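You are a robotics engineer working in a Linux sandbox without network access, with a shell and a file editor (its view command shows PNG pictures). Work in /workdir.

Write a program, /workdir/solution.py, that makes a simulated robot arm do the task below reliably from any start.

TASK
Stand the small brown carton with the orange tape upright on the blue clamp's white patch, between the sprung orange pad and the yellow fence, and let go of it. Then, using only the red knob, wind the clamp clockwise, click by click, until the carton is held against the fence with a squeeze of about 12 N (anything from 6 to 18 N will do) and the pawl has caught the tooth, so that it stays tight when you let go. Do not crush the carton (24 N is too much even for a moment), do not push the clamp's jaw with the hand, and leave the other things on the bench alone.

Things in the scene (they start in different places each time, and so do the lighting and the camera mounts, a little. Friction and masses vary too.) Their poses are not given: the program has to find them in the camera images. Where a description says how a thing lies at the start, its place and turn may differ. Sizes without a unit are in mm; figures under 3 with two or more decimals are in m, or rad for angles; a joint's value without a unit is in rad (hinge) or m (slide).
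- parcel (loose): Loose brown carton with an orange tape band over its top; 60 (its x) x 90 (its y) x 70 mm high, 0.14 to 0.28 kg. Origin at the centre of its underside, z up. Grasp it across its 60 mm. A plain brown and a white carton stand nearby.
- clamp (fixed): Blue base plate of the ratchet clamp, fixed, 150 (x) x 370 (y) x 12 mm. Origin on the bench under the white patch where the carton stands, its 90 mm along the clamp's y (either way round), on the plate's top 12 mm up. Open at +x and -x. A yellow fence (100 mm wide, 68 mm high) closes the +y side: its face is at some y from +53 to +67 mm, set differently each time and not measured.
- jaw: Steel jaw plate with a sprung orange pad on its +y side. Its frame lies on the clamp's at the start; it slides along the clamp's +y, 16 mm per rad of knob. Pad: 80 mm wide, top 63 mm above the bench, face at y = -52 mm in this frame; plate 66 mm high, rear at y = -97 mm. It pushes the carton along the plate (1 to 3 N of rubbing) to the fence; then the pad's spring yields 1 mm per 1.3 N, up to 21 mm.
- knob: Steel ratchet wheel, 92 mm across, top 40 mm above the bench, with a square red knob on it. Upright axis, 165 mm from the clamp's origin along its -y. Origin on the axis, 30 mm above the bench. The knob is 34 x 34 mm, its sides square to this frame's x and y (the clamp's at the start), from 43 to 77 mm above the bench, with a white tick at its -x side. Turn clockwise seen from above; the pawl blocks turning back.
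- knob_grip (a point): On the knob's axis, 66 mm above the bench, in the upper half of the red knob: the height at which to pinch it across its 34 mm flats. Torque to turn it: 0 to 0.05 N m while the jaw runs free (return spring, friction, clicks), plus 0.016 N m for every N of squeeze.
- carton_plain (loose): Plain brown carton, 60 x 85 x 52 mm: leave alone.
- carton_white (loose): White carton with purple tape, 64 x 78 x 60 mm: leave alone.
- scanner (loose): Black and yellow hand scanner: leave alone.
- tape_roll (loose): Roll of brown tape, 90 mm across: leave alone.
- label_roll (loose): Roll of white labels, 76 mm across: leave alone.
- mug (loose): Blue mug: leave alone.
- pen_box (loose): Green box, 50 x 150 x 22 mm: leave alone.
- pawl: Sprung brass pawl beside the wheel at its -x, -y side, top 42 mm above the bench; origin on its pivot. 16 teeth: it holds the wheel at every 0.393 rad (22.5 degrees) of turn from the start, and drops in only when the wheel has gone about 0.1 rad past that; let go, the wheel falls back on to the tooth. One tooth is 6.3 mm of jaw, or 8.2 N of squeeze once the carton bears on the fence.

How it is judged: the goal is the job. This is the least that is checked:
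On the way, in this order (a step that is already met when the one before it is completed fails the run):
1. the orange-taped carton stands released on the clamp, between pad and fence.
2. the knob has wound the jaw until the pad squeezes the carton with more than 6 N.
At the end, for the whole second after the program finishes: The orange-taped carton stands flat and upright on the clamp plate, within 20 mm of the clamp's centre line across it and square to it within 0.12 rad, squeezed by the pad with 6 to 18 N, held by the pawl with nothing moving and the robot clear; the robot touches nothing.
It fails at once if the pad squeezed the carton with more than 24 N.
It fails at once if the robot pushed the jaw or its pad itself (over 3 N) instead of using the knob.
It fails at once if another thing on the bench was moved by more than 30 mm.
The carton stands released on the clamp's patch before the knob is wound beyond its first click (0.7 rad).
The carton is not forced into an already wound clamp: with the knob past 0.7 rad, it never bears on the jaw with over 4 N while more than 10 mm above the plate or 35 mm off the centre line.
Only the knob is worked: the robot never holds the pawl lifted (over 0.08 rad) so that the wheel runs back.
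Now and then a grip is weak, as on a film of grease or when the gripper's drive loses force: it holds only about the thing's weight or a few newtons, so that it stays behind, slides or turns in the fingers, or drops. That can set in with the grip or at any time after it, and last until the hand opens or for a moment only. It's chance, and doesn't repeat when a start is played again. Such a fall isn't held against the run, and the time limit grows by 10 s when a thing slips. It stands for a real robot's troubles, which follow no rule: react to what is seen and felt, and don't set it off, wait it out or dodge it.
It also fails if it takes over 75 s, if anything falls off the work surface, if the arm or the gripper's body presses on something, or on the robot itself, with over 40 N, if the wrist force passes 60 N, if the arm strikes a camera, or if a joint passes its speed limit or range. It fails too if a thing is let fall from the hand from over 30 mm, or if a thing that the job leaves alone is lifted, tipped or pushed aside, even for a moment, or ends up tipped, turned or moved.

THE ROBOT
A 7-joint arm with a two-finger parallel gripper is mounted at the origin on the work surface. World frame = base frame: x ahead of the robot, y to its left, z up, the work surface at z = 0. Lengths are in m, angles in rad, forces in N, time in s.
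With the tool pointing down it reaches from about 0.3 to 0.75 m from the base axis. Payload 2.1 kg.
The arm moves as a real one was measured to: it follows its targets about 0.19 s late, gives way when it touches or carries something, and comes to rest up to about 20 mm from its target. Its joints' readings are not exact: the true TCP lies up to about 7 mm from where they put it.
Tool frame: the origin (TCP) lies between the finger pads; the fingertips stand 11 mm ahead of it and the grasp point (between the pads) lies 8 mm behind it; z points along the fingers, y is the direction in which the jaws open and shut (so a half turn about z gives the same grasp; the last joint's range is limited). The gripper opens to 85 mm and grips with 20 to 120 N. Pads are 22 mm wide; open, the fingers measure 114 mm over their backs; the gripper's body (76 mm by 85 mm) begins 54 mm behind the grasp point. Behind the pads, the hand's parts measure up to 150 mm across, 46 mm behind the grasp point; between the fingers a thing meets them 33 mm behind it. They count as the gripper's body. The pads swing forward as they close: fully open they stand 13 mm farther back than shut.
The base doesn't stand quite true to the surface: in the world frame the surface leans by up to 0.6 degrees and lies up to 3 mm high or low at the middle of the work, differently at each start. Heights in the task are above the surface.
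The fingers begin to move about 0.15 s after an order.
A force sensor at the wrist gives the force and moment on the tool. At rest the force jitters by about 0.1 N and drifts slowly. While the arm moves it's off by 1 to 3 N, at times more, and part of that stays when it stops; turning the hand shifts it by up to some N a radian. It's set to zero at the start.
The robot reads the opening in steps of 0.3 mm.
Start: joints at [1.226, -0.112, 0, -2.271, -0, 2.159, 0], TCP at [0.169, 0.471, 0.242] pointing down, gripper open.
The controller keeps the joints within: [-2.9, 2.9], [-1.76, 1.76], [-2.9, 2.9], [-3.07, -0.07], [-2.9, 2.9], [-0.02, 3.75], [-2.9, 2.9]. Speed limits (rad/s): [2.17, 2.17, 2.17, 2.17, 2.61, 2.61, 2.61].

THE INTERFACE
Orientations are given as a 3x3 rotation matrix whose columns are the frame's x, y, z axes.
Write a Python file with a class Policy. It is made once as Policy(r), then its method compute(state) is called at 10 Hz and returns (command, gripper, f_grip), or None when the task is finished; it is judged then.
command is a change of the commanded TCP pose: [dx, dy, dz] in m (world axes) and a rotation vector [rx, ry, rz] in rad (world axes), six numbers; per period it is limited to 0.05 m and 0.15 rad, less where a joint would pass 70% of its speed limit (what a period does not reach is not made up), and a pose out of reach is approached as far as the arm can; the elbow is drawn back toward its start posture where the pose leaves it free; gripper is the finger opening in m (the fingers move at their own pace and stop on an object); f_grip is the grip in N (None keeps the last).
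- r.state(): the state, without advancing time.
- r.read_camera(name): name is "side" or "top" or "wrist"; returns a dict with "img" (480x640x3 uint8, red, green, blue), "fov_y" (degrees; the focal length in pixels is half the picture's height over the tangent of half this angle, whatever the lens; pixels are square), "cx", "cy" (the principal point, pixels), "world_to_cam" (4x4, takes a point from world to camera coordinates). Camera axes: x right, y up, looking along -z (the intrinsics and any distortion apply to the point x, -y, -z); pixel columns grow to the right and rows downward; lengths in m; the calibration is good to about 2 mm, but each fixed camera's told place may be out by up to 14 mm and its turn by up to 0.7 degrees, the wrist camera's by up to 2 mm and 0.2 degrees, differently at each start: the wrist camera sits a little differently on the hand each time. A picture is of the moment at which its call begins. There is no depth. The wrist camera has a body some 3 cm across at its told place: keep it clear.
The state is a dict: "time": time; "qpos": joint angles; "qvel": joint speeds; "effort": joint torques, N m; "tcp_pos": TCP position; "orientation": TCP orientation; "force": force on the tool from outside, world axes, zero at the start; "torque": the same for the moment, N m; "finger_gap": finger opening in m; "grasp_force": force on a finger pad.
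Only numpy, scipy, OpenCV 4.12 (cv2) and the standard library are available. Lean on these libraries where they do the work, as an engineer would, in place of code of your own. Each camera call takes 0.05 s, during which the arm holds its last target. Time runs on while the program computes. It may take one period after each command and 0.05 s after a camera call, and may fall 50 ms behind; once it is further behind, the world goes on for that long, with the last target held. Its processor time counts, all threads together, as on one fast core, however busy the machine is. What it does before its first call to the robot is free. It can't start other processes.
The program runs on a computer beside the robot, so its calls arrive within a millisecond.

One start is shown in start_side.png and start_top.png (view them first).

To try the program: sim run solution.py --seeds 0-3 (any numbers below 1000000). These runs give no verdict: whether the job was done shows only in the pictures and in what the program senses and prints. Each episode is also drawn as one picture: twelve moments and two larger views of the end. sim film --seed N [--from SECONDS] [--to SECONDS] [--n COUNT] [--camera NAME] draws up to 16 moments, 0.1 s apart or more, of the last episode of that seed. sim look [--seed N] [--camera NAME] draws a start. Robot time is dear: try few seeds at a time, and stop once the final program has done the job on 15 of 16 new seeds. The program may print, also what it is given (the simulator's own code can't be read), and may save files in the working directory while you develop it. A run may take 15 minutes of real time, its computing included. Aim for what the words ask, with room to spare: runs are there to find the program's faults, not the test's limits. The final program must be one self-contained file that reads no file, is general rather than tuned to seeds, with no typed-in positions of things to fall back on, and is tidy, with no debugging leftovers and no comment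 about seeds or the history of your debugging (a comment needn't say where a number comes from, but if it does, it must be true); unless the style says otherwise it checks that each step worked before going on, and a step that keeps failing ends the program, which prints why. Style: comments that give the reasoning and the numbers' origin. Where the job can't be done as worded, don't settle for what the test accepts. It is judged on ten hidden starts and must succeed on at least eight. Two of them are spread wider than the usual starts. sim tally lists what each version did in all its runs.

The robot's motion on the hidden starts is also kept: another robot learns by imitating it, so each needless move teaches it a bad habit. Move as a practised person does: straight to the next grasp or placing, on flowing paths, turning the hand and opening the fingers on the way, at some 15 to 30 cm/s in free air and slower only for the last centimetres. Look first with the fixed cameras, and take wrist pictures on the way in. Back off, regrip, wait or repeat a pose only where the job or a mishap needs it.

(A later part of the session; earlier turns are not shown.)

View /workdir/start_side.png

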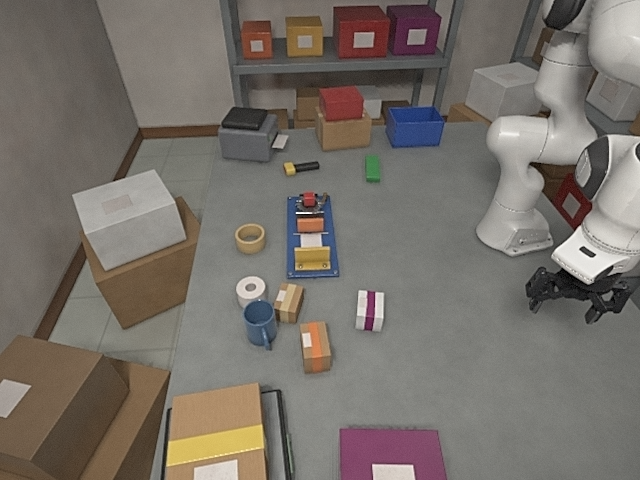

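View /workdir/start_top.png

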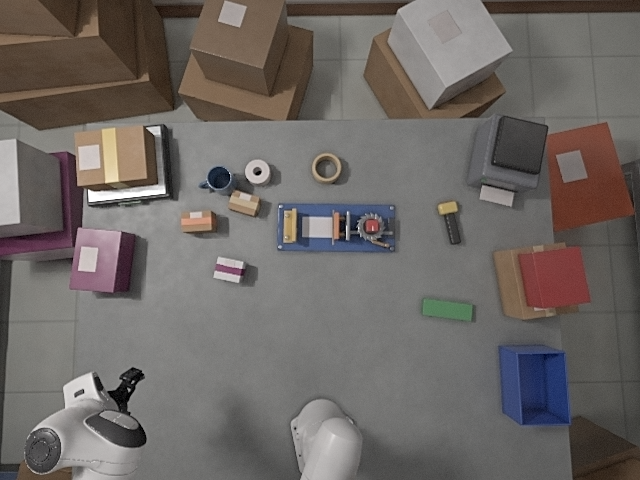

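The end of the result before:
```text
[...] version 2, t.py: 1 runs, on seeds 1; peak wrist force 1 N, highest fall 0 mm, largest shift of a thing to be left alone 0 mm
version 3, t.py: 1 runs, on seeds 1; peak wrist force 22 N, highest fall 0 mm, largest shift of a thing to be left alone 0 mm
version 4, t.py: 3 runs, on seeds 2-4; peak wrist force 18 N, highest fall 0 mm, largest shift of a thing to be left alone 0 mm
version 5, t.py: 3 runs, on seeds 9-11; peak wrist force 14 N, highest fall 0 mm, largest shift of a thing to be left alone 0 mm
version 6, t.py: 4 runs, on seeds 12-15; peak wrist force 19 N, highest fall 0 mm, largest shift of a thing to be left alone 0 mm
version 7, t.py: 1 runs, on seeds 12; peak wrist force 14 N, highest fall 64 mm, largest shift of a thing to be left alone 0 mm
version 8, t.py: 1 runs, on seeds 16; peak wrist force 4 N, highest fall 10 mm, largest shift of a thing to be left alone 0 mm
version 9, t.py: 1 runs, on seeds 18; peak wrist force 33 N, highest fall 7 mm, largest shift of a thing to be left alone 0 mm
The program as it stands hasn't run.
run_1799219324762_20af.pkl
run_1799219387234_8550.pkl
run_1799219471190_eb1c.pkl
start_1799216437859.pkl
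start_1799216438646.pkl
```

```bash
cd /workdir && cat tools.py | head -30; python3 show.py d/run_1799219387234_8550.pkl s 0 12; python3 -c "
from tools import *
import numpy as np
L=load('d/run_1799219387234_8550.pkl')
for s,o,t,d in L['steps'][:75]: print('%.2f'%s['time'],np.round(s['qpos'],2),np.round(s['qvel'],2),np.round(o[0],3))
"
```

```text
import pickle,glob,numpy as np,cv2
np.set_printoptions(precision=4,suppress=True,linewidth=200)
def load(i=-1):
    L=_load(i)
    for n,s,c in L['shots']:
        if c['img'].ndim<3: c['img']=cv2.imdecode(c['img'],1)
    return L
def _load(i): return pickle.load(open(sorted(glob.glob('d/run*'))[i] if isinstance(i,int) else i,'rb'))
def sheet(ims,n,name='m.png',sc=1):
    ims=[cv2.resize(i,None,fx=sc,fy=sc,interpolation=cv2.INTER_AREA) for i in ims]
    while len(ims)%n: ims.append(ims[0]*0)
    cv2.imwrite(name,np.vstack([np.hstack(ims[k:k+n]) for k in range(0,len(ims),n)])[...,::-1])
 0.00 pick_carton/close_in    168.8  469.9  240.1 -0.345 |e   0.0   0.0   0.0   0.0 |tr   -0   -0   -0   -0 |F   0.0   0.0   0.0 Tz  0.007 gap 85.5 gf  0.0  c237
 0.26 pick_carton/close_in    168.8  469.9  240.1 -0.345 |e  -0.0   0.0   0.0   0.3 |tr    0   -0   -0   -1 |F   0.2  -0.0   0.0 Tz -0.004 gap 85.5 gf  0.0  c1
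 0.36 pick_carton/close_in    169.1  469.8  240.0 -0.346 |e  -3.3   2.1  -0.0  18.7 |tr    0   -0   -0   -2 |F  -1.1   1.0   0.3 Tz  0.033 gap 79.7 gf  0.0  c0
 0.46 pick_carton/close_in    175.2  465.7  238.0 -0.390 |e  -6.0   3.7   0.1  23.3 |tr    1   -0   -0   -3 |F  -2.3   2.2  -0.4 Tz  0.009 gap 76.1 gf  0.0  c0
 0.56 pick_carton/close_in    191.3  456.3  232.4 -0.473 |e  -3.6   2.9  -0.0  15.9 |tr    1   -0   -0   -3 |F  -0.9   0.8  -0.8 Tz  0.005 gap 76.1 gf  0.0  c1
 0.66 pick_carton/close_in    212.4  443.4  224.1 -0.572 |e   0.1   1.2   0.2  12.6 |tr    1   -0   -0   -3 |F  -0.5   0.4  -0.6 Tz  0.003 gap 76.1 gf  0.0  c0
 0.76 pick_carton/close_in    245.5  421.9  207.0 -0.739 |e   2.6  -0.9   0.8  13.8 |tr    1   -0   -0   -3 |F  -0.3  -1.0   0.9 Tz -0.013 gap 76.1 gf  0.0  c25
 0.91 pick_carton/close_in    273.7  402.5  187.5 -0.886 |e  -0.9  -0.3   3.2  42.1 |tr    1   -0   -0   -3 |F   0.6  -0.7  -0.8 Tz -0.007 gap 76.1 gf  0.0  c21
 1.06 pick_carton/close_in    300.9  387.0  166.5 -1.022 |e  -4.6   0.1   6.1  57.9 |tr    0   -0   -0   -4 |F  -0.8  -1.3   0.4 Tz -0.023 gap 76.1 gf  0.0  c18
 1.21 pick_carton/close_in    326.7  375.0  143.4 -1.127 |e  -8.8  -6.4   5.5  53.8 |tr    1    0   -0   -5 |F  -0.3  -2.1  -0.1 Tz -0.036 gap 76.1 gf  0.0  c19
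 1.36 pick_carton/close_in    342.2  370.8  122.0 -1.179 |e  -7.7  -9.8   3.3  39.6 |tr    2    5   -0  -15 |F   0.7  -0.9  -1.0 Tz -0.031 gap 76.1 gf  0.0  c19
 1.51 pick_carton/close_in    345.5  371.6  104.5 -1.195 |e  -3.2  -8.3   1.2  24.0 |tr    2    7    0  -21 |F  -0.8   0.1  -0.7 Tz -0.015 gap 76.1 gf  0.0  c17
 1.66 pick_carton/close_in    345.3  374.7   93.6 -1.205 |e  -2.0  -4.6   0.3  13.4 |tr    3    8    1  -24 |F  -0.7  -0.2  -0.6 Tz -0.016 gap 76.1 gf  0.0  c18
 1.81 pick_carton/straddle    344.7  378.0   89.4 -1.211 |e  -1.5  -0.8  -0.7   7.1 |tr    4    8    2  -26 |F  -0.5   0.2  -0.1 Tz -0.021 gap 76.1 gf  0.0  c21
 1.96 pick_carton/straddle    344.7  380.0   89.7 -1.214 |e  -0.9   1.3  -0.3   3.7 |tr    4    7    2  -26 |F  -0.6   0.4   0.4 Tz -0.018 gap 76.1 gf  0.0  c21
 2.11 pick_carton/straddle    345.3  381.0   89.3 -1.216 |e   0.3   2.3   2.5   1.1 |tr    3    6    2  -26 |F  -0.5   0.2   0.6 Tz -0.015 gap 76.1 gf  0.0  c20
 2.26 pick_carton/straddle    346.3  381.5   85.2 -1.218 |e   1.4   2.8   6.2  -1.7 |tr    3    5    1  -25 |F  -0.0   0.6   0.9 Tz -0.021 gap 76.1 gf  0.0  c0
 2.36 pick_carton/straddle    347.0  381.7   77.2 -1.221 |e   2.1   2.9   8.6  -4.5 |tr    2    4    1  -23 |F   0.0   0.8   1.1 Tz -0.024 gap 76.1 gf  0.0  c0
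 2.46 pick_carton/straddle    346.9  381.1   65.9 -1.222 |e   2.1   2.4   7.4  -6.0 |tr    1    4    0  -21 |F  -1.7   0.1  -0.1 Tz -0.022 gap 76.1 gf  0.0  c0
 2.56 pick_carton/straddle    346.1  379.9   55.7 -1.222 |e   1.3   1.2   4.1  -5.8 |tr    1    4   -0  -19 |F  -1.0   1.0  -0.5 Tz -0.022 gap 76.1 gf  0.0  c0
 2.66 pick_carton/grip/wait   345.4  379.2   49.7 -1.222 |e   0.6   0.5  -0.0  -5.4 |tr    1    4    1  -18 |F  -0.7   0.2  -0.8 Tz -0.014 gap 76.1 gf  0.0  c1
 2.76 pick_carton/grip/wait   345.3  379.5   48.0 -1.221 |e   0.5   0.7  -1.8  -5.4 |tr    1    3    2  -16 |F  -0.8   0.2  -0.4 Tz -0.016 gap 76.1 gf  0.0  c0
 2.86 pick_carton/grip/wait   345.7  380.1   48.1 -1.222 |e   0.9   1.4  -1.6  -5.7 |tr    1    3    2  -14 |F  -0.7   0.2  -0.3 Tz -0.020 gap 70.3 gf  0.0  c0
 2.96 lift_carton             346.1  380.7   48.6 -1.222 |e   1.3   1.9  -1.2  -6.3 |tr    0    2    3  -12 |F  -0.3   0.6  -0.3 Tz  0.025 gap 59.6 gf 22.3  c0
 3.06 lift_carton             346.1  380.6   48.5 -1.223 |e   1.3   1.9  -1.3  -7.1 |tr   -0    1    3   -9 |F  -0.6   0.1  -0.1 Tz -0.012 gap 59.6 gf 22.4  c13
 3.21 lift_carton             346.3  380.9   49.2 -1.224 |e   1.5   2.1  -4.4  -7.6 |tr   -1    0    3   -6 |F  -0.5   0.2  -1.3 Tz -0.013 gap 59.6 gf 22.3  c14
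 3.36 lift_carton             348.1  383.8   58.0 -1.224 |e   3.2   5.1 -12.5  -7.5 |tr   -3   -2    4   -3 |F  -0.9   0.2  -1.7 Tz -0.022 gap 59.6 gf 22.3  c36
 3.51 place_carton            346.9  385.0   79.1 -1.224 |e   2.1   6.3 -16.5  -7.5 |tr   -3   -5    4   -0 |F  -0.6  -0.0  -2.0 Tz -0.020 gap 59.6 gf 22.3  c15
 3.66 place_carton            344.6  383.7  106.7 -1.219 |e  -0.2   5.0 -13.8  -2.5 |tr   -2   -6    4   -1 |F  -1.6  -0.3  -1.1 Tz -0.016 gap 59.6 gf 22.3  c12
 3.81 place_carton            344.2  380.5  129.1 -1.212 |e  -0.9   2.3  -7.7   2.3 |tr   -2   -6    4   -1 |F  -0.8   0.1  -0.9 Tz -0.020 gap 59.6 gf 22.3  c18
 3.96 place_carton            348.1  374.0  138.2 -1.203 |e  -1.1   3.4  -1.6 -12.5 |tr   -2   -7    4   -1 |F  -1.4   0.6  -0.3 Tz -0.033 gap 59.6 gf 22.3  c27
 4.11 place_carton            355.8  360.5  137.0 -1.161 |e  -1.8   5.6  -2.8 -21.2 |tr   -2   -7    4   -0 |F  -1.8   0.8  -1.2 Tz -0.040 gap 59.6 gf 22.3  c27
 4.26 place_carton            368.8  337.1  134.1 -1.093 |e  -1.3   5.6  -5.7 -27.4 |tr   -2   -7    5   -0 |F  -1.9   0.9  -0.8 Tz -0.051 gap 59.6 gf 22.3  c24
 4.41 place_carton            386.3  306.4  133.6 -1.005 |e   0.2   4.7  -6.2 -34.4 |tr   -2   -7    5   -0 |F  -2.2  -0.6  -1.5 Tz -0.043 gap 59.6 gf 22.3  c19
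 4.56 place_carton            405.2  271.8  134.6 -0.905 |e   0.5   4.8  -5.2 -45.1 |tr   -2   -7    5    0 |F   0.5   0.0  -0.5 Tz -0.036 gap 59.6 gf 22.3  c21
 4.71 place_carton            423.1  237.2  135.7 -0.802 |e  -1.9   8.0  -4.2 -63.1 |tr   -2   -7    5    0 |F  -0.8  -0.1  -1.6 Tz -0.029 gap 59.6 gf 22.3  c14
 4.86 place_carton            440.0  203.7  136.1 -0.698 |e  -6.1  13.9  -3.7 -84.2 |tr   -2   -7    5    1 |F   1.4  -1.2  -0.6 Tz -0.031 gap 59.6 gf 22.3  c27
 5.01 place_carton            454.0  170.1  136.2 -0.593 |e -12.8  19.1  -3.6 -103.2 |tr   -2   -7    5    1 |F  -0.5  -0.3  -3.5 Tz -0.032 gap 59.6 gf 22.3  c42
 5.16 place_carton            466.8  136.7  137.4 -0.488 |e -19.5  22.1  -2.4 -114.6 |tr   -2   -7    5    2 |F   0.7  -0.3  -0.2 Tz -0.016 gap 59.6 gf 22.3  c55
 5.31 place_carton            481.7  104.8  140.6 -0.386 |e -22.5  22.6   0.8 -116.2 |tr   -2   -7    5    3 |F  -1.1   0.3  -2.8 Tz -0.019 gap 59.6 gf 22.3  c43
 5.46 place_carton            496.8   77.0  142.5 -0.295 |e -23.9  22.2   2.4 -115.5 |tr   -1   -7    5    5 |F  -0.6  -0.5  -1.8 Tz -0.019 gap 59.6 gf 22.3  c75
 5.61 place_carton            509.8   55.2  142.0 -0.222 |e -23.6  21.2   2.5 -112.4 |tr   -0   -8    5   10 |F  -0.8  -1.2  -1.1 Tz  0.001 gap 59.6 gf 22.3  c39
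 5.76 place_carton            518.1   40.6  139.0 -0.173 |e -21.9  19.5   1.7 -107.4 |tr    4  -11    4   30 |F   0.2  -1.1  -0.6 Tz  0.001 gap 59.6 gf 22.3  c37
 5.91 place_carton            520.8   33.8  134.4 -0.147 |e -20.0  16.4   1.5 -92.3 |tr   14  -19    4   75 |F   0.0  -0.9  -1.1 Tz -0.002 gap 59.6 gf 22.3  c40
 6.06 place_carton            524.1   31.7  131.1 -0.120 |e -15.8  14.4   3.0 -64.6 |tr   18  -23    3   87 |F  -0.5   0.5  -0.3 Tz -0.010 gap 62.9 gf  0.0  c68
 6.21 place_carton            530.8   28.1  129.3 -0.088 |e  -8.5  10.8   4.2 -30.9 |tr   20  -27    2   93 |F  -1.8   1.0   1.0 Tz -0.038 gap 62.9 gf  0.8  c71
 6.36 place_carton            535.4   23.6  127.4 -0.070 |e  -3.5   6.0   2.9 -13.5 |tr   20  -28    1   95 |F  -0.7   1.0   1.2 Tz -0.032 gap 62.9 gf  0.7  c80
 6.51 place_carton            537.7   21.6  127.4 -0.054 |e  -1.1   4.4   3.3   3.1 |tr   20  -28    1   93 |F  -0.8   1.5   1.8 Tz -0.069 gap 58.6 gf 21.1  c40
 6.66 place_carton            537.8   23.8  129.9 -0.029 |e  -1.6   0.8   0.7  25.6 |tr   20  -28    1   92 |F   0.4   1.0  -1.5 Tz -0.015 gap 58.6 gf 21.6  c78
 6.81 place_carton            537.9   36.9  137.9 -0.017 |e  -3.1  -7.5  -7.8  28.5 |tr   20  -28    1   89 |F   1.0  -1.4  -1.2 Tz -0.031 gap 58.6 gf 22.2  c42
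 6.96 place_carton            537.3   50.9  145.8 -0.011 |e  -3.3  -0.3  -5.7  33.8 |tr   22  -29    3   69 |F   1.1   0.7   0.5 Tz  0.013 gap 58.6 gf 22.0  c42
 7.11 place_carton            537.5   57.7  148.2 -0.014 |e  -3.0   5.0  -6.3  31.4 |tr   23  -30    5   61 |F  -0.7   1.1  -1.2 Tz -0.042 gap 58.6 gf 22.0  c38
 7.26 place_carton            542.0   58.8  146.5 -0.027 |e   0.9   5.0  -8.7  16.4 |tr   22  -30    9   58 |F   0.1   0.6  -2.0 Tz -0.001 gap 58.6 gf 21.9  c45
 7.41 place_carton            544.7   54.9  149.3 -0.037 |e   2.8   0.3  -5.9   5.0 |tr   20  -30   10   58 |F   0.2  -0.6  -1.6 Tz  0.023 gap 58.6 gf 21.9  c43
 7.56 place_carton            545.9   52.6  153.6 -0.044 |e   3.4  -2.8  -1.8  -1.0 |tr   19  -28   10   59 |F  -0.1  -0.6  -0.8 Tz -0.002 gap 58.6 gf 21.9  c40
 7.71 place_carton            546.0   53.0  155.7 -0.047 |e   3.2  -2.8  -0.5  -2.2 |tr   18  -27   10   60 |F   0.7  -0.5  -1.1 Tz  0.014 gap 58.6 gf 21.9  c48
 7.86 place_carton            545.1   54.7  155.9 -0.047 |e   2.5  -0.9  -0.7  -1.3 |tr   17  -28   10   61 |F   0.3  -0.6  -1.0 Tz  0.000 gap 58.6 gf 21.9  c61
 8.01 place_carton            544.4   55.9  156.1 -0.047 |e   2.0   0.3  -1.0  -0.2 |tr   16  -28   10   61 |F   0.4   0.0  -1.1 Tz -0.002 gap 58.6 gf 21.9  c57
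 8.16 place_carton            544.3   55.8  156.4 -0.048 |e   2.0   0.8  -1.6   0.5 |tr   15  -28   11   60 |F   0.1  -0.2  -1.1 Tz -0.004 gap 58.6 gf 21.9  c62
 8.31 place_carton            544.1   55.3  156.9 -0.048 |e   1.8   0.4  -1.2   0.4 |tr   15  -28   11   60 |F   0.1   0.0  -1.0 Tz  0.004 gap 58.6 gf 21.9  c59
 8.46 place_carton            543.6   55.3  157.4 -0.048 |e   1.4   0.3  -0.2   0.2 |tr   14  -28   11   60 |F  -0.3  -0.1  -1.4 Tz -0.001 gap 58.6 gf 21.9  c39
 8.61 place_carton            542.7   55.3  158.0 -0.048 |e   0.6   0.3   0.6   0.2 |tr   14  -28   11   60 |F   0.2   0.3  -0.7 Tz  0.005 gap 58.6 gf 21.9  c59
 8.76 lift_carton             541.6   55.1  158.8 -0.048 |e  -0.4   1.1   2.0  -0.1 |tr   15  -28   10   60 |F   0.4  -0.1  -1.0 Tz  0.002 gap 58.6 gf 21.9  c50
 8.91 lift_carton             540.5   54.4  159.4 -0.048 |e  -1.5   0.4   2.7  -0.2 |tr   16  -28    9   60 |F   0.2  -0.3  -0.9 Tz -0.002 gap 58.6 gf 21.9  c16
 9.06 lift_carton             539.8   53.9  159.0 -0.048 |e  -2.3  -0.1   1.5   0.3 |tr   17  -28    9   60 |F   0.6   0.3  -1.3 Tz  0.008 gap 58.6 gf 21.9  c16
 9.21 lift_carton             539.6   53.5  159.9 -0.047 |e  -2.5  -0.4  -1.2   0.9 |tr   18  -28    9   59 |F   0.2  -0.1  -1.2 Tz  0.005 gap 58.6 gf 21.8  c13
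 9.36 lift_carton             541.0   53.7  163.4 -0.050 |e  -1.0  -0.3  -3.1  -1.8 |tr   18  -28   10   61 |F  -0.0  -0.3  -0.8 Tz  0.006 gap 58.6 gf 21.9  c22
 9.51 place_carton            543.1   54.4  167.6 -0.054 |e   1.0   0.4  -4.1  -5.8 |tr   17  -28   11   64 |F   0.3  -0.2  -0.9 Tz  0.010 gap 58.6 gf 21.9  c23
 9.66 place_carton            544.4   55.0  170.5 -0.056 |e   2.4   1.0  -4.6  -8.2 |tr   16  -29   13   68 |F  -0.1  -0.3  -1.2 Tz  0.007 gap 58.6 gf 21.9  c55
 9.81 place_carton            544.2   54.4  172.3 -0.053 |e   2.1   0.4  -3.5  -4.9 |tr   15  -29   13   68 |F   0.4  -0.3  -0.9 Tz  0.014 gap 58.6 gf 21.8  c63
 9.96 place_carton            541.5   52.2  175.2 -0.042 |e  -0.6  -2.2   0.5   6.0 |tr   16  -27   13   63 |F   0.2   0.7  -1.1 Tz  0.016 gap 58.6 gf 21.9  c70
10.11 place_carton            538.9   52.2  175.3 -0.040 |e  -3.7  -3.0   5.1   8.2 |tr   18  -26   12   61 |F  -0.3  -0.6  -0.4 Tz -0.005 gap 58.6 gf 21.9  c46
10.26 place_carton            538.7   55.4  168.3 -0.042 |e  -4.1  -0.2   4.8   6.3 |tr   19  -27   11   59 |F  -0.4  -0.1  -1.3 Tz -0.032 gap 58.6 gf 21.8  c67
10.41 place_carton            540.0   56.5  159.5 -0.043 |e  -2.8   1.1   2.5   4.4 |tr   20  -27   11   57 |F  -0.4   0.2  -1.7 Tz  0.004 gap 58.6 gf 21.8  c47
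10.56 place_carton            541.4   56.3  154.0 -0.044 |e  -1.4   0.8   1.2   3.1 |tr   20  -28   11   56 |F  -0.2  -0.4  -1.2 Tz -0.008 gap 58.6 gf 21.8  c61
10.71 place_carton            542.8   56.4  152.7 -0.045 |e  -0.0   0.7   0.5   1.7 |tr   20  -28   11   56 |F   0.5   0.1  -1.0 Tz  0.008 gap 58.6 gf 21.8  c47
10.86 place_carton            543.8   56.6  153.4 -0.047 |e   1.0   0.5   1.1   0.2 |tr   19  -28   11   56 |F   0.2   0.2  -0.5 Tz  0.007 gap 58.6 gf 21.8  c52
11.01 place_carton            544.0   56.5  153.5 -0.047 |e   1.2   0.2   1.3  -0.8 |tr   19  -28   10   57 |F  -0.1   0.1  -0.7 Tz -0.001 gap 58.6 gf 21.8  c57
11.16 place_carton            544.0   56.5  153.5 -0.047 |e   1.3   0.1   1.4  -1.4 |tr   18  -28    9   57 |F  -0.0   0.1  -0.8 Tz  0.004 gap 58.6 gf 21.8  c50
11.31 place_carton            544.0   56.4  153.3 -0.047 |e   1.3   0.1   1.1  -1.4 |tr   18  -28    9   58 |F   0.1  -0.0  -1.0 Tz  0.006 gap 58.6 gf 21.8  c63
11.46 place_carton            543.9   56.3  152.9 -0.046 |e   1.2  -0.0   0.6  -1.2 |tr   18  -28    9   58 |F   0.2   0.1  -1.1 Tz  0.002 gap 58.6 gf 21.8  c54
11.61 place_carton            543.8   56.3  152.6 -0.046 |e   1.1  -0.1   0.3  -1.0 |tr   17  -28    9   58 |F  -0.1   0.1  -0.9 Tz  0.005 gap 58.6 gf 21.8  c78
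11.76 place_carton            543.8   56.3  152.6 -0.046 |e   1.1  -0.1   0.2  -0.9 |tr   17  -28    9   59 |F   0.1   0.1  -0.8 Tz  0.004 gap 58.6 gf 21.8  c49
11.91 place_carton            543.8   56.3  152.6 -0.046 |e   1.0  -0.1   0.2  -0.8 |tr   16  -28    9   59 |F   0.1   0.0  -0.8 Tz  0.006 gap 58.6 gf 21.8  c58
0.00 [ 1.23 -0.11  0.   -2.27  0.    2.16  0.  ] [-0. -0. -0.  0.  0. -0.  0.] [ 0.003 -0.002 -0.     0.    -0.    -0.015]
0.26 [ 1.23 -0.11  0.   -2.27 -0.    2.16 -0.  ] [-0.  0.  0.  0.  0.  0.  0.] [ 0.023 -0.014 -0.007  0.001 -0.001 -0.126]
0.36 [ 1.23 -0.11 -0.   -2.27 -0.    2.16  0.  ] [ 0.   -0.   -0.03 -0.01 -0.    0.    0.05] [ 0.017 -0.011 -0.008  0.    -0.    -0.096]
0.46 [ 1.22 -0.11 -0.01 -2.28 -0.    2.16  0.03] [-0.12  0.   -0.16 -0.1  -0.    0.06  0.45] [ 0.02  -0.013 -0.011  0.001 -0.    -0.11 ]
0.56 [ 1.2  -0.11 -0.03 -2.29 -0.    2.17  0.08] [-0.25  0.   -0.21 -0.19  0.    0.19  0.46] [ 0.021 -0.014 -0.013  0.001 -0.    -0.117]
0.66 [ 1.17 -0.11 -0.05 -2.31  0.    2.2   0.12] [-0.31  0.03 -0.23 -0.23  0.    0.28  0.52] [ 0.021 -0.013 -0.015  0.001 -0.    -0.116]
0.76 [ 1.14 -0.1  -0.07 -2.34 -0.    2.23  0.18] [-0.32  0.09 -0.22 -0.24  0.    0.35  0.59] [ 0.031 -0.016 -0.024  0.001 -0.001 -0.145]
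0.91 [ 1.1  -0.08 -0.1  -2.37 -0.    2.28  0.26] [-0.26  0.18 -0.16 -0.15  0.    0.32  0.42] [ 0.03  -0.006 -0.023  0.    -0.001 -0.111]
1.06 [ 1.06 -0.04 -0.13 -2.38 -0.    2.34  0.34] [-0.23  0.3  -0.16 -0.06  0.    0.35  0.39] [ 0.015 -0.001 -0.019  0.002 -0.002 -0.04 ]
1.21 [ 1.02  0.01 -0.15 -2.39  0.    2.4   0.4 ] [-0.21  0.41 -0.13  0.03  0.02  0.37  0.24] [-0.001 -0.    -0.015  0.    -0.002 -0.002]
1.36 [ 1.    0.08 -0.16 -2.37  0.01  2.45  0.42] [-0.12  0.41 -0.03  0.1   0.07  0.28  0.08] [-0.     0.004 -0.01   0.003 -0.001 -0.01 ]
1.51 [ 0.99  0.13 -0.16 -2.37  0.02  2.49  0.43] [-0.    0.27  0.01  0.01  0.03  0.23  0.07] [-0.     0.002 -0.003  0.005 -0.001 -0.006]
1.66 [ 0.99  0.16 -0.16 -2.37  0.03  2.52  0.44] [-0.    0.17  0.04  0.02  0.03  0.15  0.07] [ 0.     0.001  0.001  0.003 -0.001 -0.002]
1.81 [ 0.99  0.18 -0.15 -2.36  0.03  2.54  0.45] [0.   0.07 0.03 0.02 0.02 0.06 0.04] [ 0.    -0.    -0.002  0.002 -0.001 -0.001]
1.96 [ 0.99  0.18 -0.15 -2.36  0.03  2.55  0.46] [ 0.   -0.    0.01  0.01  0.01  0.02  0.02] [ 0.    -0.001 -0.013  0.001 -0.    -0.001]
2.11 [ 0.99  0.18 -0.15 -2.36  0.03  2.55  0.46] [-0.02  0.01  0.02  0.    0.01  0.04 -0.  ] [-0.    -0.001 -0.016 -0.001  0.     0.   ]
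2.26 [ 0.98  0.2  -0.14 -2.36  0.04  2.57  0.46] [-0.04  0.14  0.04  0.    0.03  0.15  0.  ] [-0.001 -0.001 -0.007 -0.001  0.001  0.002]
2.36 [ 0.98  0.22 -0.14 -2.36  0.04  2.59  0.46] [-0.05  0.24  0.06 -0.    0.04  0.24  0.  ] [-0.001 -0.001 -0.003 -0.001  0.001  0.002]
2.46 [ 0.97  0.24 -0.13 -2.36  0.04  2.61  0.46] [-0.05  0.26  0.06  0.    0.01  0.22 -0.  ] [-0.001 -0.    -0.001  0.001  0.     0.002]
2.56 [ 0.97  0.26 -0.13 -2.36  0.04  2.63  0.46] [-0.05  0.19  0.06  0.    0.    0.14 -0.  ] [-0.     0.    -0.     0.003 -0.001  0.001]
2.66 [ 0.96  0.28 -0.12 -2.36  0.04  2.64  0.46] [-0.05  0.08  0.05 -0.   -0.    0.07 -0.  ] [ 0.     0.     0.002  0.003 -0.001  0.001]
2.76 [ 0.96  0.28 -0.12 -2.36  0.04  2.64  0.46] [-0.05  0.    0.05 -0.    0.    0.03 -0.  ] [-0.    -0.     0.001  0.001 -0.     0.002]
2.86 [ 0.95  0.28 -0.11 -2.36  0.04  2.65  0.46] [-0.05 -0.    0.04  0.    0.    0.03  0.  ] [-0.    -0.001  0.     0.     0.     0.002]
2.96 [ 0.95  0.28 -0.11 -2.36  0.04  2.65  0.46] [-0.04 -0.01  0.03  0.    0.01  0.01  0.  ] [-0.001 -0.001  0.004 -0.001  0.     0.002]
3.06 [ 0.94  0.28 -0.1  -2.36  0.04  2.65  0.46] [-0.04 -0.    0.03  0.   -0.   -0.   -0.  ] [-0.    -0.001  0.017 -0.    -0.001  0.003]
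3.21 [ 0.94  0.28 -0.1  -2.36  0.04  2.65  0.46] [-0.02 -0.01  0.02 -0.    0.   -0.    0.  ] [-0.001 -0.001  0.025 -0.001 -0.     0.003]
3.36 [ 0.94  0.27 -0.1  -2.36  0.04  2.65  0.46] [-0.   -0.14  0.   -0.   -0.   -0.05  0.  ] [-0.002 -0.003  0.025 -0.008  0.004  0.003]
3.51 [ 0.94  0.23 -0.1  -2.36  0.04  2.61  0.46] [-0.   -0.36 -0.   -0.   -0.   -0.33 -0.  ] [ 0.    -0.003  0.017 -0.007 -0.002  0.004]
3.66 [ 0.94  0.17 -0.1  -2.36  0.04  2.55  0.46] [-0.01 -0.44  0.   -0.   -0.05 -0.43  0.  ] [ 0.004 -0.009  0.004 -0.007 -0.002  0.022]
3.81 [ 0.93  0.11 -0.1  -2.36  0.03  2.49  0.46] [-0.03 -0.33 -0.   -0.   -0.08 -0.31 -0.  ] [ 0.008 -0.016  0.    -0.003  0.001  0.049]
3.96 [ 0.93  0.07 -0.1  -2.36  0.01  2.45  0.46] [-0.08 -0.12  0.   -0.01 -0.09 -0.11 -0.08] [ 0.012 -0.023 -0.    -0.001  0.001  0.074]
4.11 [ 0.9   0.06 -0.1  -2.37  0.01  2.45  0.41] [-0.18 -0.03 -0.02 -0.07 -0.02  0.   -0.45] [ 0.016 -0.03   0.    -0.001  0.001  0.094]
4.26 [ 0.87  0.06 -0.11 -2.38  0.    2.45  0.31] [-0.22 -0.05 -0.13 -0.11 -0.01  0.   -0.75] [ 0.018 -0.035  0.    -0.001  0.002  0.11 ]
4.41 [ 0.83  0.05 -0.14 -2.4   0.    2.45  0.16] [-0.26 -0.1  -0.2  -0.12 -0.01 -0.   -0.97] [ 0.02  -0.038  0.    -0.001  0.002  0.121]
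4.56 [ 0.79  0.03 -0.17 -2.42  0.    2.45 -0.01] [-0.27 -0.1  -0.25 -0.1  -0.01 -0.   -1.09] [ 0.021 -0.039  0.    -0.001  0.002  0.126]
4.71 [ 0.75  0.02 -0.22 -2.43  0.    2.45 -0.2 ] [-0.25 -0.06 -0.26 -0.05  0.   -0.   -1.11] [ 0.021 -0.039  0.    -0.001  0.002  0.124]
4.86 [ 0.72  0.02 -0.26 -2.43  0.    2.45 -0.38] [-0.24 -0.   -0.26  0.   -0.    0.   -1.09] [ 0.02  -0.037  0.    -0.001  0.002  0.117]
5.01 [ 0.68  0.02 -0.3  -2.43  0.    2.45 -0.56] [-0.23 -0.   -0.25 -0.   -0.    0.   -1.08] [ 0.018 -0.033  0.    -0.     0.002  0.105]
5.16 [ 0.65  0.02 -0.34 -2.43  0.    2.45 -0.74] [-0.23  0.   -0.24  0.02 -0.   -0.   -1.07] [ 0.017 -0.028  0.     0.001  0.001  0.091]
5.31 [ 0.61  0.02 -0.37 -2.42  0.    2.45 -0.91] [-0.25  0.05 -0.2   0.11  0.01  0.   -1.04] [ 0.013 -0.021 -0.001 -0.    -0.     0.072]
5.46 [ 0.57  0.04 -0.39 -2.39  0.01  2.44 -1.08] [-0.29  0.15 -0.1   0.21  0.1  -0.05 -0.98] [ 0.007 -0.013 -0.002 -0.002 -0.001  0.047]
5.61 [ 0.52  0.06 -0.4  -2.36  0.03  2.44 -1.23] [-0.26  0.19 -0.02  0.22  0.09 -0.04 -0.75] [ 0.002 -0.005 -0.005 -0.002  0.001  0.016]
5.76 [ 0.49  0.09 -0.4  -2.33  0.04  2.43 -1.33] [-0.17  0.17  0.    0.14  0.05 -0.   -0.46] [ 0.003 -0.003 -0.005 -0.002  0.003  0.019]
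5.91 [ 0.47  0.11 -0.4  -2.32  0.05  2.43 -1.38] [-0.09  0.12  0.03  0.06  0.02 -0.   -0.22] [ 0.009 -0.007 -0.003  0.005  0.002  0.043]
6.06 [ 0.45  0.13 -0.39 -2.31  0.05  2.43 -1.41] [-0.1   0.1   0.08  0.09  0.04 -0.   -0.21] [ 0.004 -0.004 -0.001  0.002 -0.     0.013]
6.21 [ 0.43  0.15 -0.37 -2.29  0.07  2.43 -1.46] [-0.16  0.13  0.09  0.14  0.11 -0.02 -0.33] [ 0.002 -0.004 -0.002 -0.002  0.001  0.005]
6.36 [ 0.41  0.17 -0.36 -2.27  0.08  2.43 -1.5 ] [-0.14  0.1   0.08  0.09  0.03 -0.   -0.17] [ 0.001  0.004  0.004 -0.13   0.006  0.004]
6.51 [ 0.39  0.18 -0.35 -2.26  0.08  2.43 -1.52] [-0.06  0.04  0.06  0.07 -0.01 -0.08 -0.  ] [ 0.002  0.021  0.016 -0.145  0.007  0.001]
6.66 [ 0.4   0.18 -0.34 -2.24 -0.01  2.41 -1.46] [ 0.18  0.05  0.05  0.12 -0.81 -0.19  0.7 ] [-0.     0.007  0.006 -0.145  0.006 -0.   ]
6.81 [ 0.45  0.19 -0.33 -2.21 -0.17  2.34 -1.3 ] [ 0.47  0.1   0.    0.3  -0.89 -0.5   1.01] [ 0.     0.002  0.003 -0.145  0.002 -0.003]
6.96 [ 0.52  0.21 -0.33 -2.16 -0.32  2.24 -1.14] [ 0.43  0.18  0.04  0.32 -0.73 -0.58  0.86] [ 0.002 -0.     0.002  0.003 -0.016 -0.01 ]
7.11 [ 0.58  0.25 -0.33 -2.11 -0.43  2.15 -1.02] [ 0.31  0.27  0.02  0.28 -0.47 -0.43  0.61] [ 0.002  0.     0.002 -0.024 -0.004 -0.006]
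7.26 [ 0.61  0.28 -0.32 -2.08 -0.47  2.12 -0.97] [ 0.02  0.13 -0.    0.12 -0.12 -0.07  0.16] [-0.001  0.001  0.004 -0.017 -0.001 -0.004]
7.41 [ 0.61  0.29 -0.32 -2.06 -0.48  2.1  -0.95] [ 0.    0.04  0.    0.09 -0.09 -0.12  0.09] [-0.001  0.     0.002 -0.008 -0.001 -0.001]
7.56 [ 0.61  0.3  -0.32 -2.05 -0.5   2.08 -0.93] [-0.   -0.    0.01  0.06 -0.06 -0.11  0.05] [-0.002  0.002  0.    -0.003 -0.002  0.002]
7.71 [ 0.61  0.3  -0.32 -2.04 -0.5   2.07 -0.93] [ 0.    0.    0.03  0.02 -0.04 -0.06  0.05] [-0.001  0.001  0.    -0.005 -0.001  0.001]
7.86 [ 0.61  0.3  -0.31 -2.04 -0.51  2.06 -0.92] [ 0.    0.    0.04  0.   -0.03 -0.03  0.05] [-0.001 -0.001  0.001 -0.002 -0.002  0.001]
8.01 [ 0.61  0.3  -0.31 -2.04 -0.52  2.06 -0.91] [ 0.    0.    0.03  0.   -0.03 -0.02  0.04] [-0.001 -0.001  0.001 -0.006 -0.001  0.001]
8.16 [ 0.61  0.3  -0.31 -2.04 -0.52  2.05 -0.9 ] [-0.    0.    0.01 -0.   -0.03 -0.02  0.03] [-0.001 -0.     0.    -0.007 -0.001  0.   ]
8.31 [ 0.61  0.3  -0.3  -2.04 -0.53  2.05 -0.9 ] [ 0.    0.    0.01  0.   -0.04 -0.02  0.03] [-0.001  0.     0.    -0.009 -0.     0.   ]
8.46 [ 0.61  0.3  -0.3  -2.04 -0.54  2.05 -0.89] [-0.    0.    0.02  0.   -0.04 -0.03  0.04] [-0.    -0.     0.    -0.015  0.     0.   ]
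8.61 [ 0.61  0.3  -0.3  -2.04 -0.54  2.04 -0.89] [-0.   -0.    0.03  0.   -0.05 -0.04  0.05] [-0.    -0.001 -0.001 -0.019  0.    -0.   ]
8.76 [ 0.61  0.3  -0.29 -2.04 -0.55  2.03 -0.88] [-0.   -0.    0.03  0.   -0.06 -0.06  0.06] [ 0.    -0.001 -0.    -0.009  0.    -0.   ]
8.91 [ 0.61  0.3  -0.29 -2.04 -0.57  2.02 -0.87] [ 0.    0.01  0.03  0.   -0.07 -0.05  0.06] [ 0.001  0.     0.002 -0.002  0.    -0.   ]
9.06 [ 0.61  0.3  -0.28 -2.04 -0.57  2.02 -0.86] [ 0.    0.02  0.01 -0.   -0.04 -0.02  0.03] [ 0.001  0.     0.005 -0.002 -0.    -0.   ]
9.21 [ 0.61  0.3  -0.28 -2.04 -0.58  2.01 -0.86] [ 0.    0.    0.01  0.01 -0.01 -0.04  0.  ] [ 0.001  0.     0.006 -0.    -0.001 -0.   ]
9.36 [ 0.61  0.3  -0.28 -2.03 -0.58  2.   -0.86] [-0.    0.    0.01  0.06 -0.01 -0.07  0.  ] [-0.     0.     0.004  0.001  0.001  0.001]
9.51 [ 0.61  0.3  -0.28 -2.02 -0.58  1.99 -0.86] [-0.   -0.    0.01  0.07  0.   -0.07 -0.  ] [-0.001 -0.     0.002 -0.001  0.002  0.002]
9.66 [ 0.61  0.3  -0.28 -2.01 -0.58  1.98 -0.86] [-0.    0.    0.01  0.04 -0.   -0.05 -0.  ] [-0.001 -0.     0.001 -0.042  0.003  0.002]
9.81 [ 0.61  0.3  -0.28 -2.01 -0.58  1.97 -0.86] [-0.    0.    0.02  0.01 -0.05 -0.06  0.  ] [-0.     0.001 -0.004 -0.058  0.001 -0.001]
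9.96 [ 0.61  0.3  -0.27 -2.01 -0.6   1.95 -0.85] [-0.   -0.    0.07  0.01 -0.14 -0.15  0.05] [ 0.001  0.002 -0.007 -0.029 -0.004 -0.003]
10.11 [ 0.61  0.31 -0.26 -2.01 -0.63  1.92 -0.83] [ 0.07  0.09  0.04  0.04 -0.15 -0.16  0.16] [ 0.002  0.001 -0.008 -0.004 -0.001 -0.002]
10.26 [ 0.62  0.33 -0.26 -2.   -0.65  1.9  -0.81] [ 0.07  0.19  0.02  0.07 -0.07 -0.05  0.16] [ 0.001 -0.001 -0.005 -0.002 -0.    -0.002]
10.41 [ 0.63  0.36 -0.25 -1.98 -0.65  1.9  -0.79] [ 0.01  0.18  0.    0.08 -0.02  0.    0.08] [ 0.001 -0.    -0.001 -0.001 -0.002  0.   ]
10.56 [ 0.63  0.38 -0.25 -1.97 -0.65  1.9  -0.78] [ 0.    0.11 -0.    0.06 -0.01 -0.    0.04] [ 0.     0.     0.    -0.002 -0.002  0.001]
```

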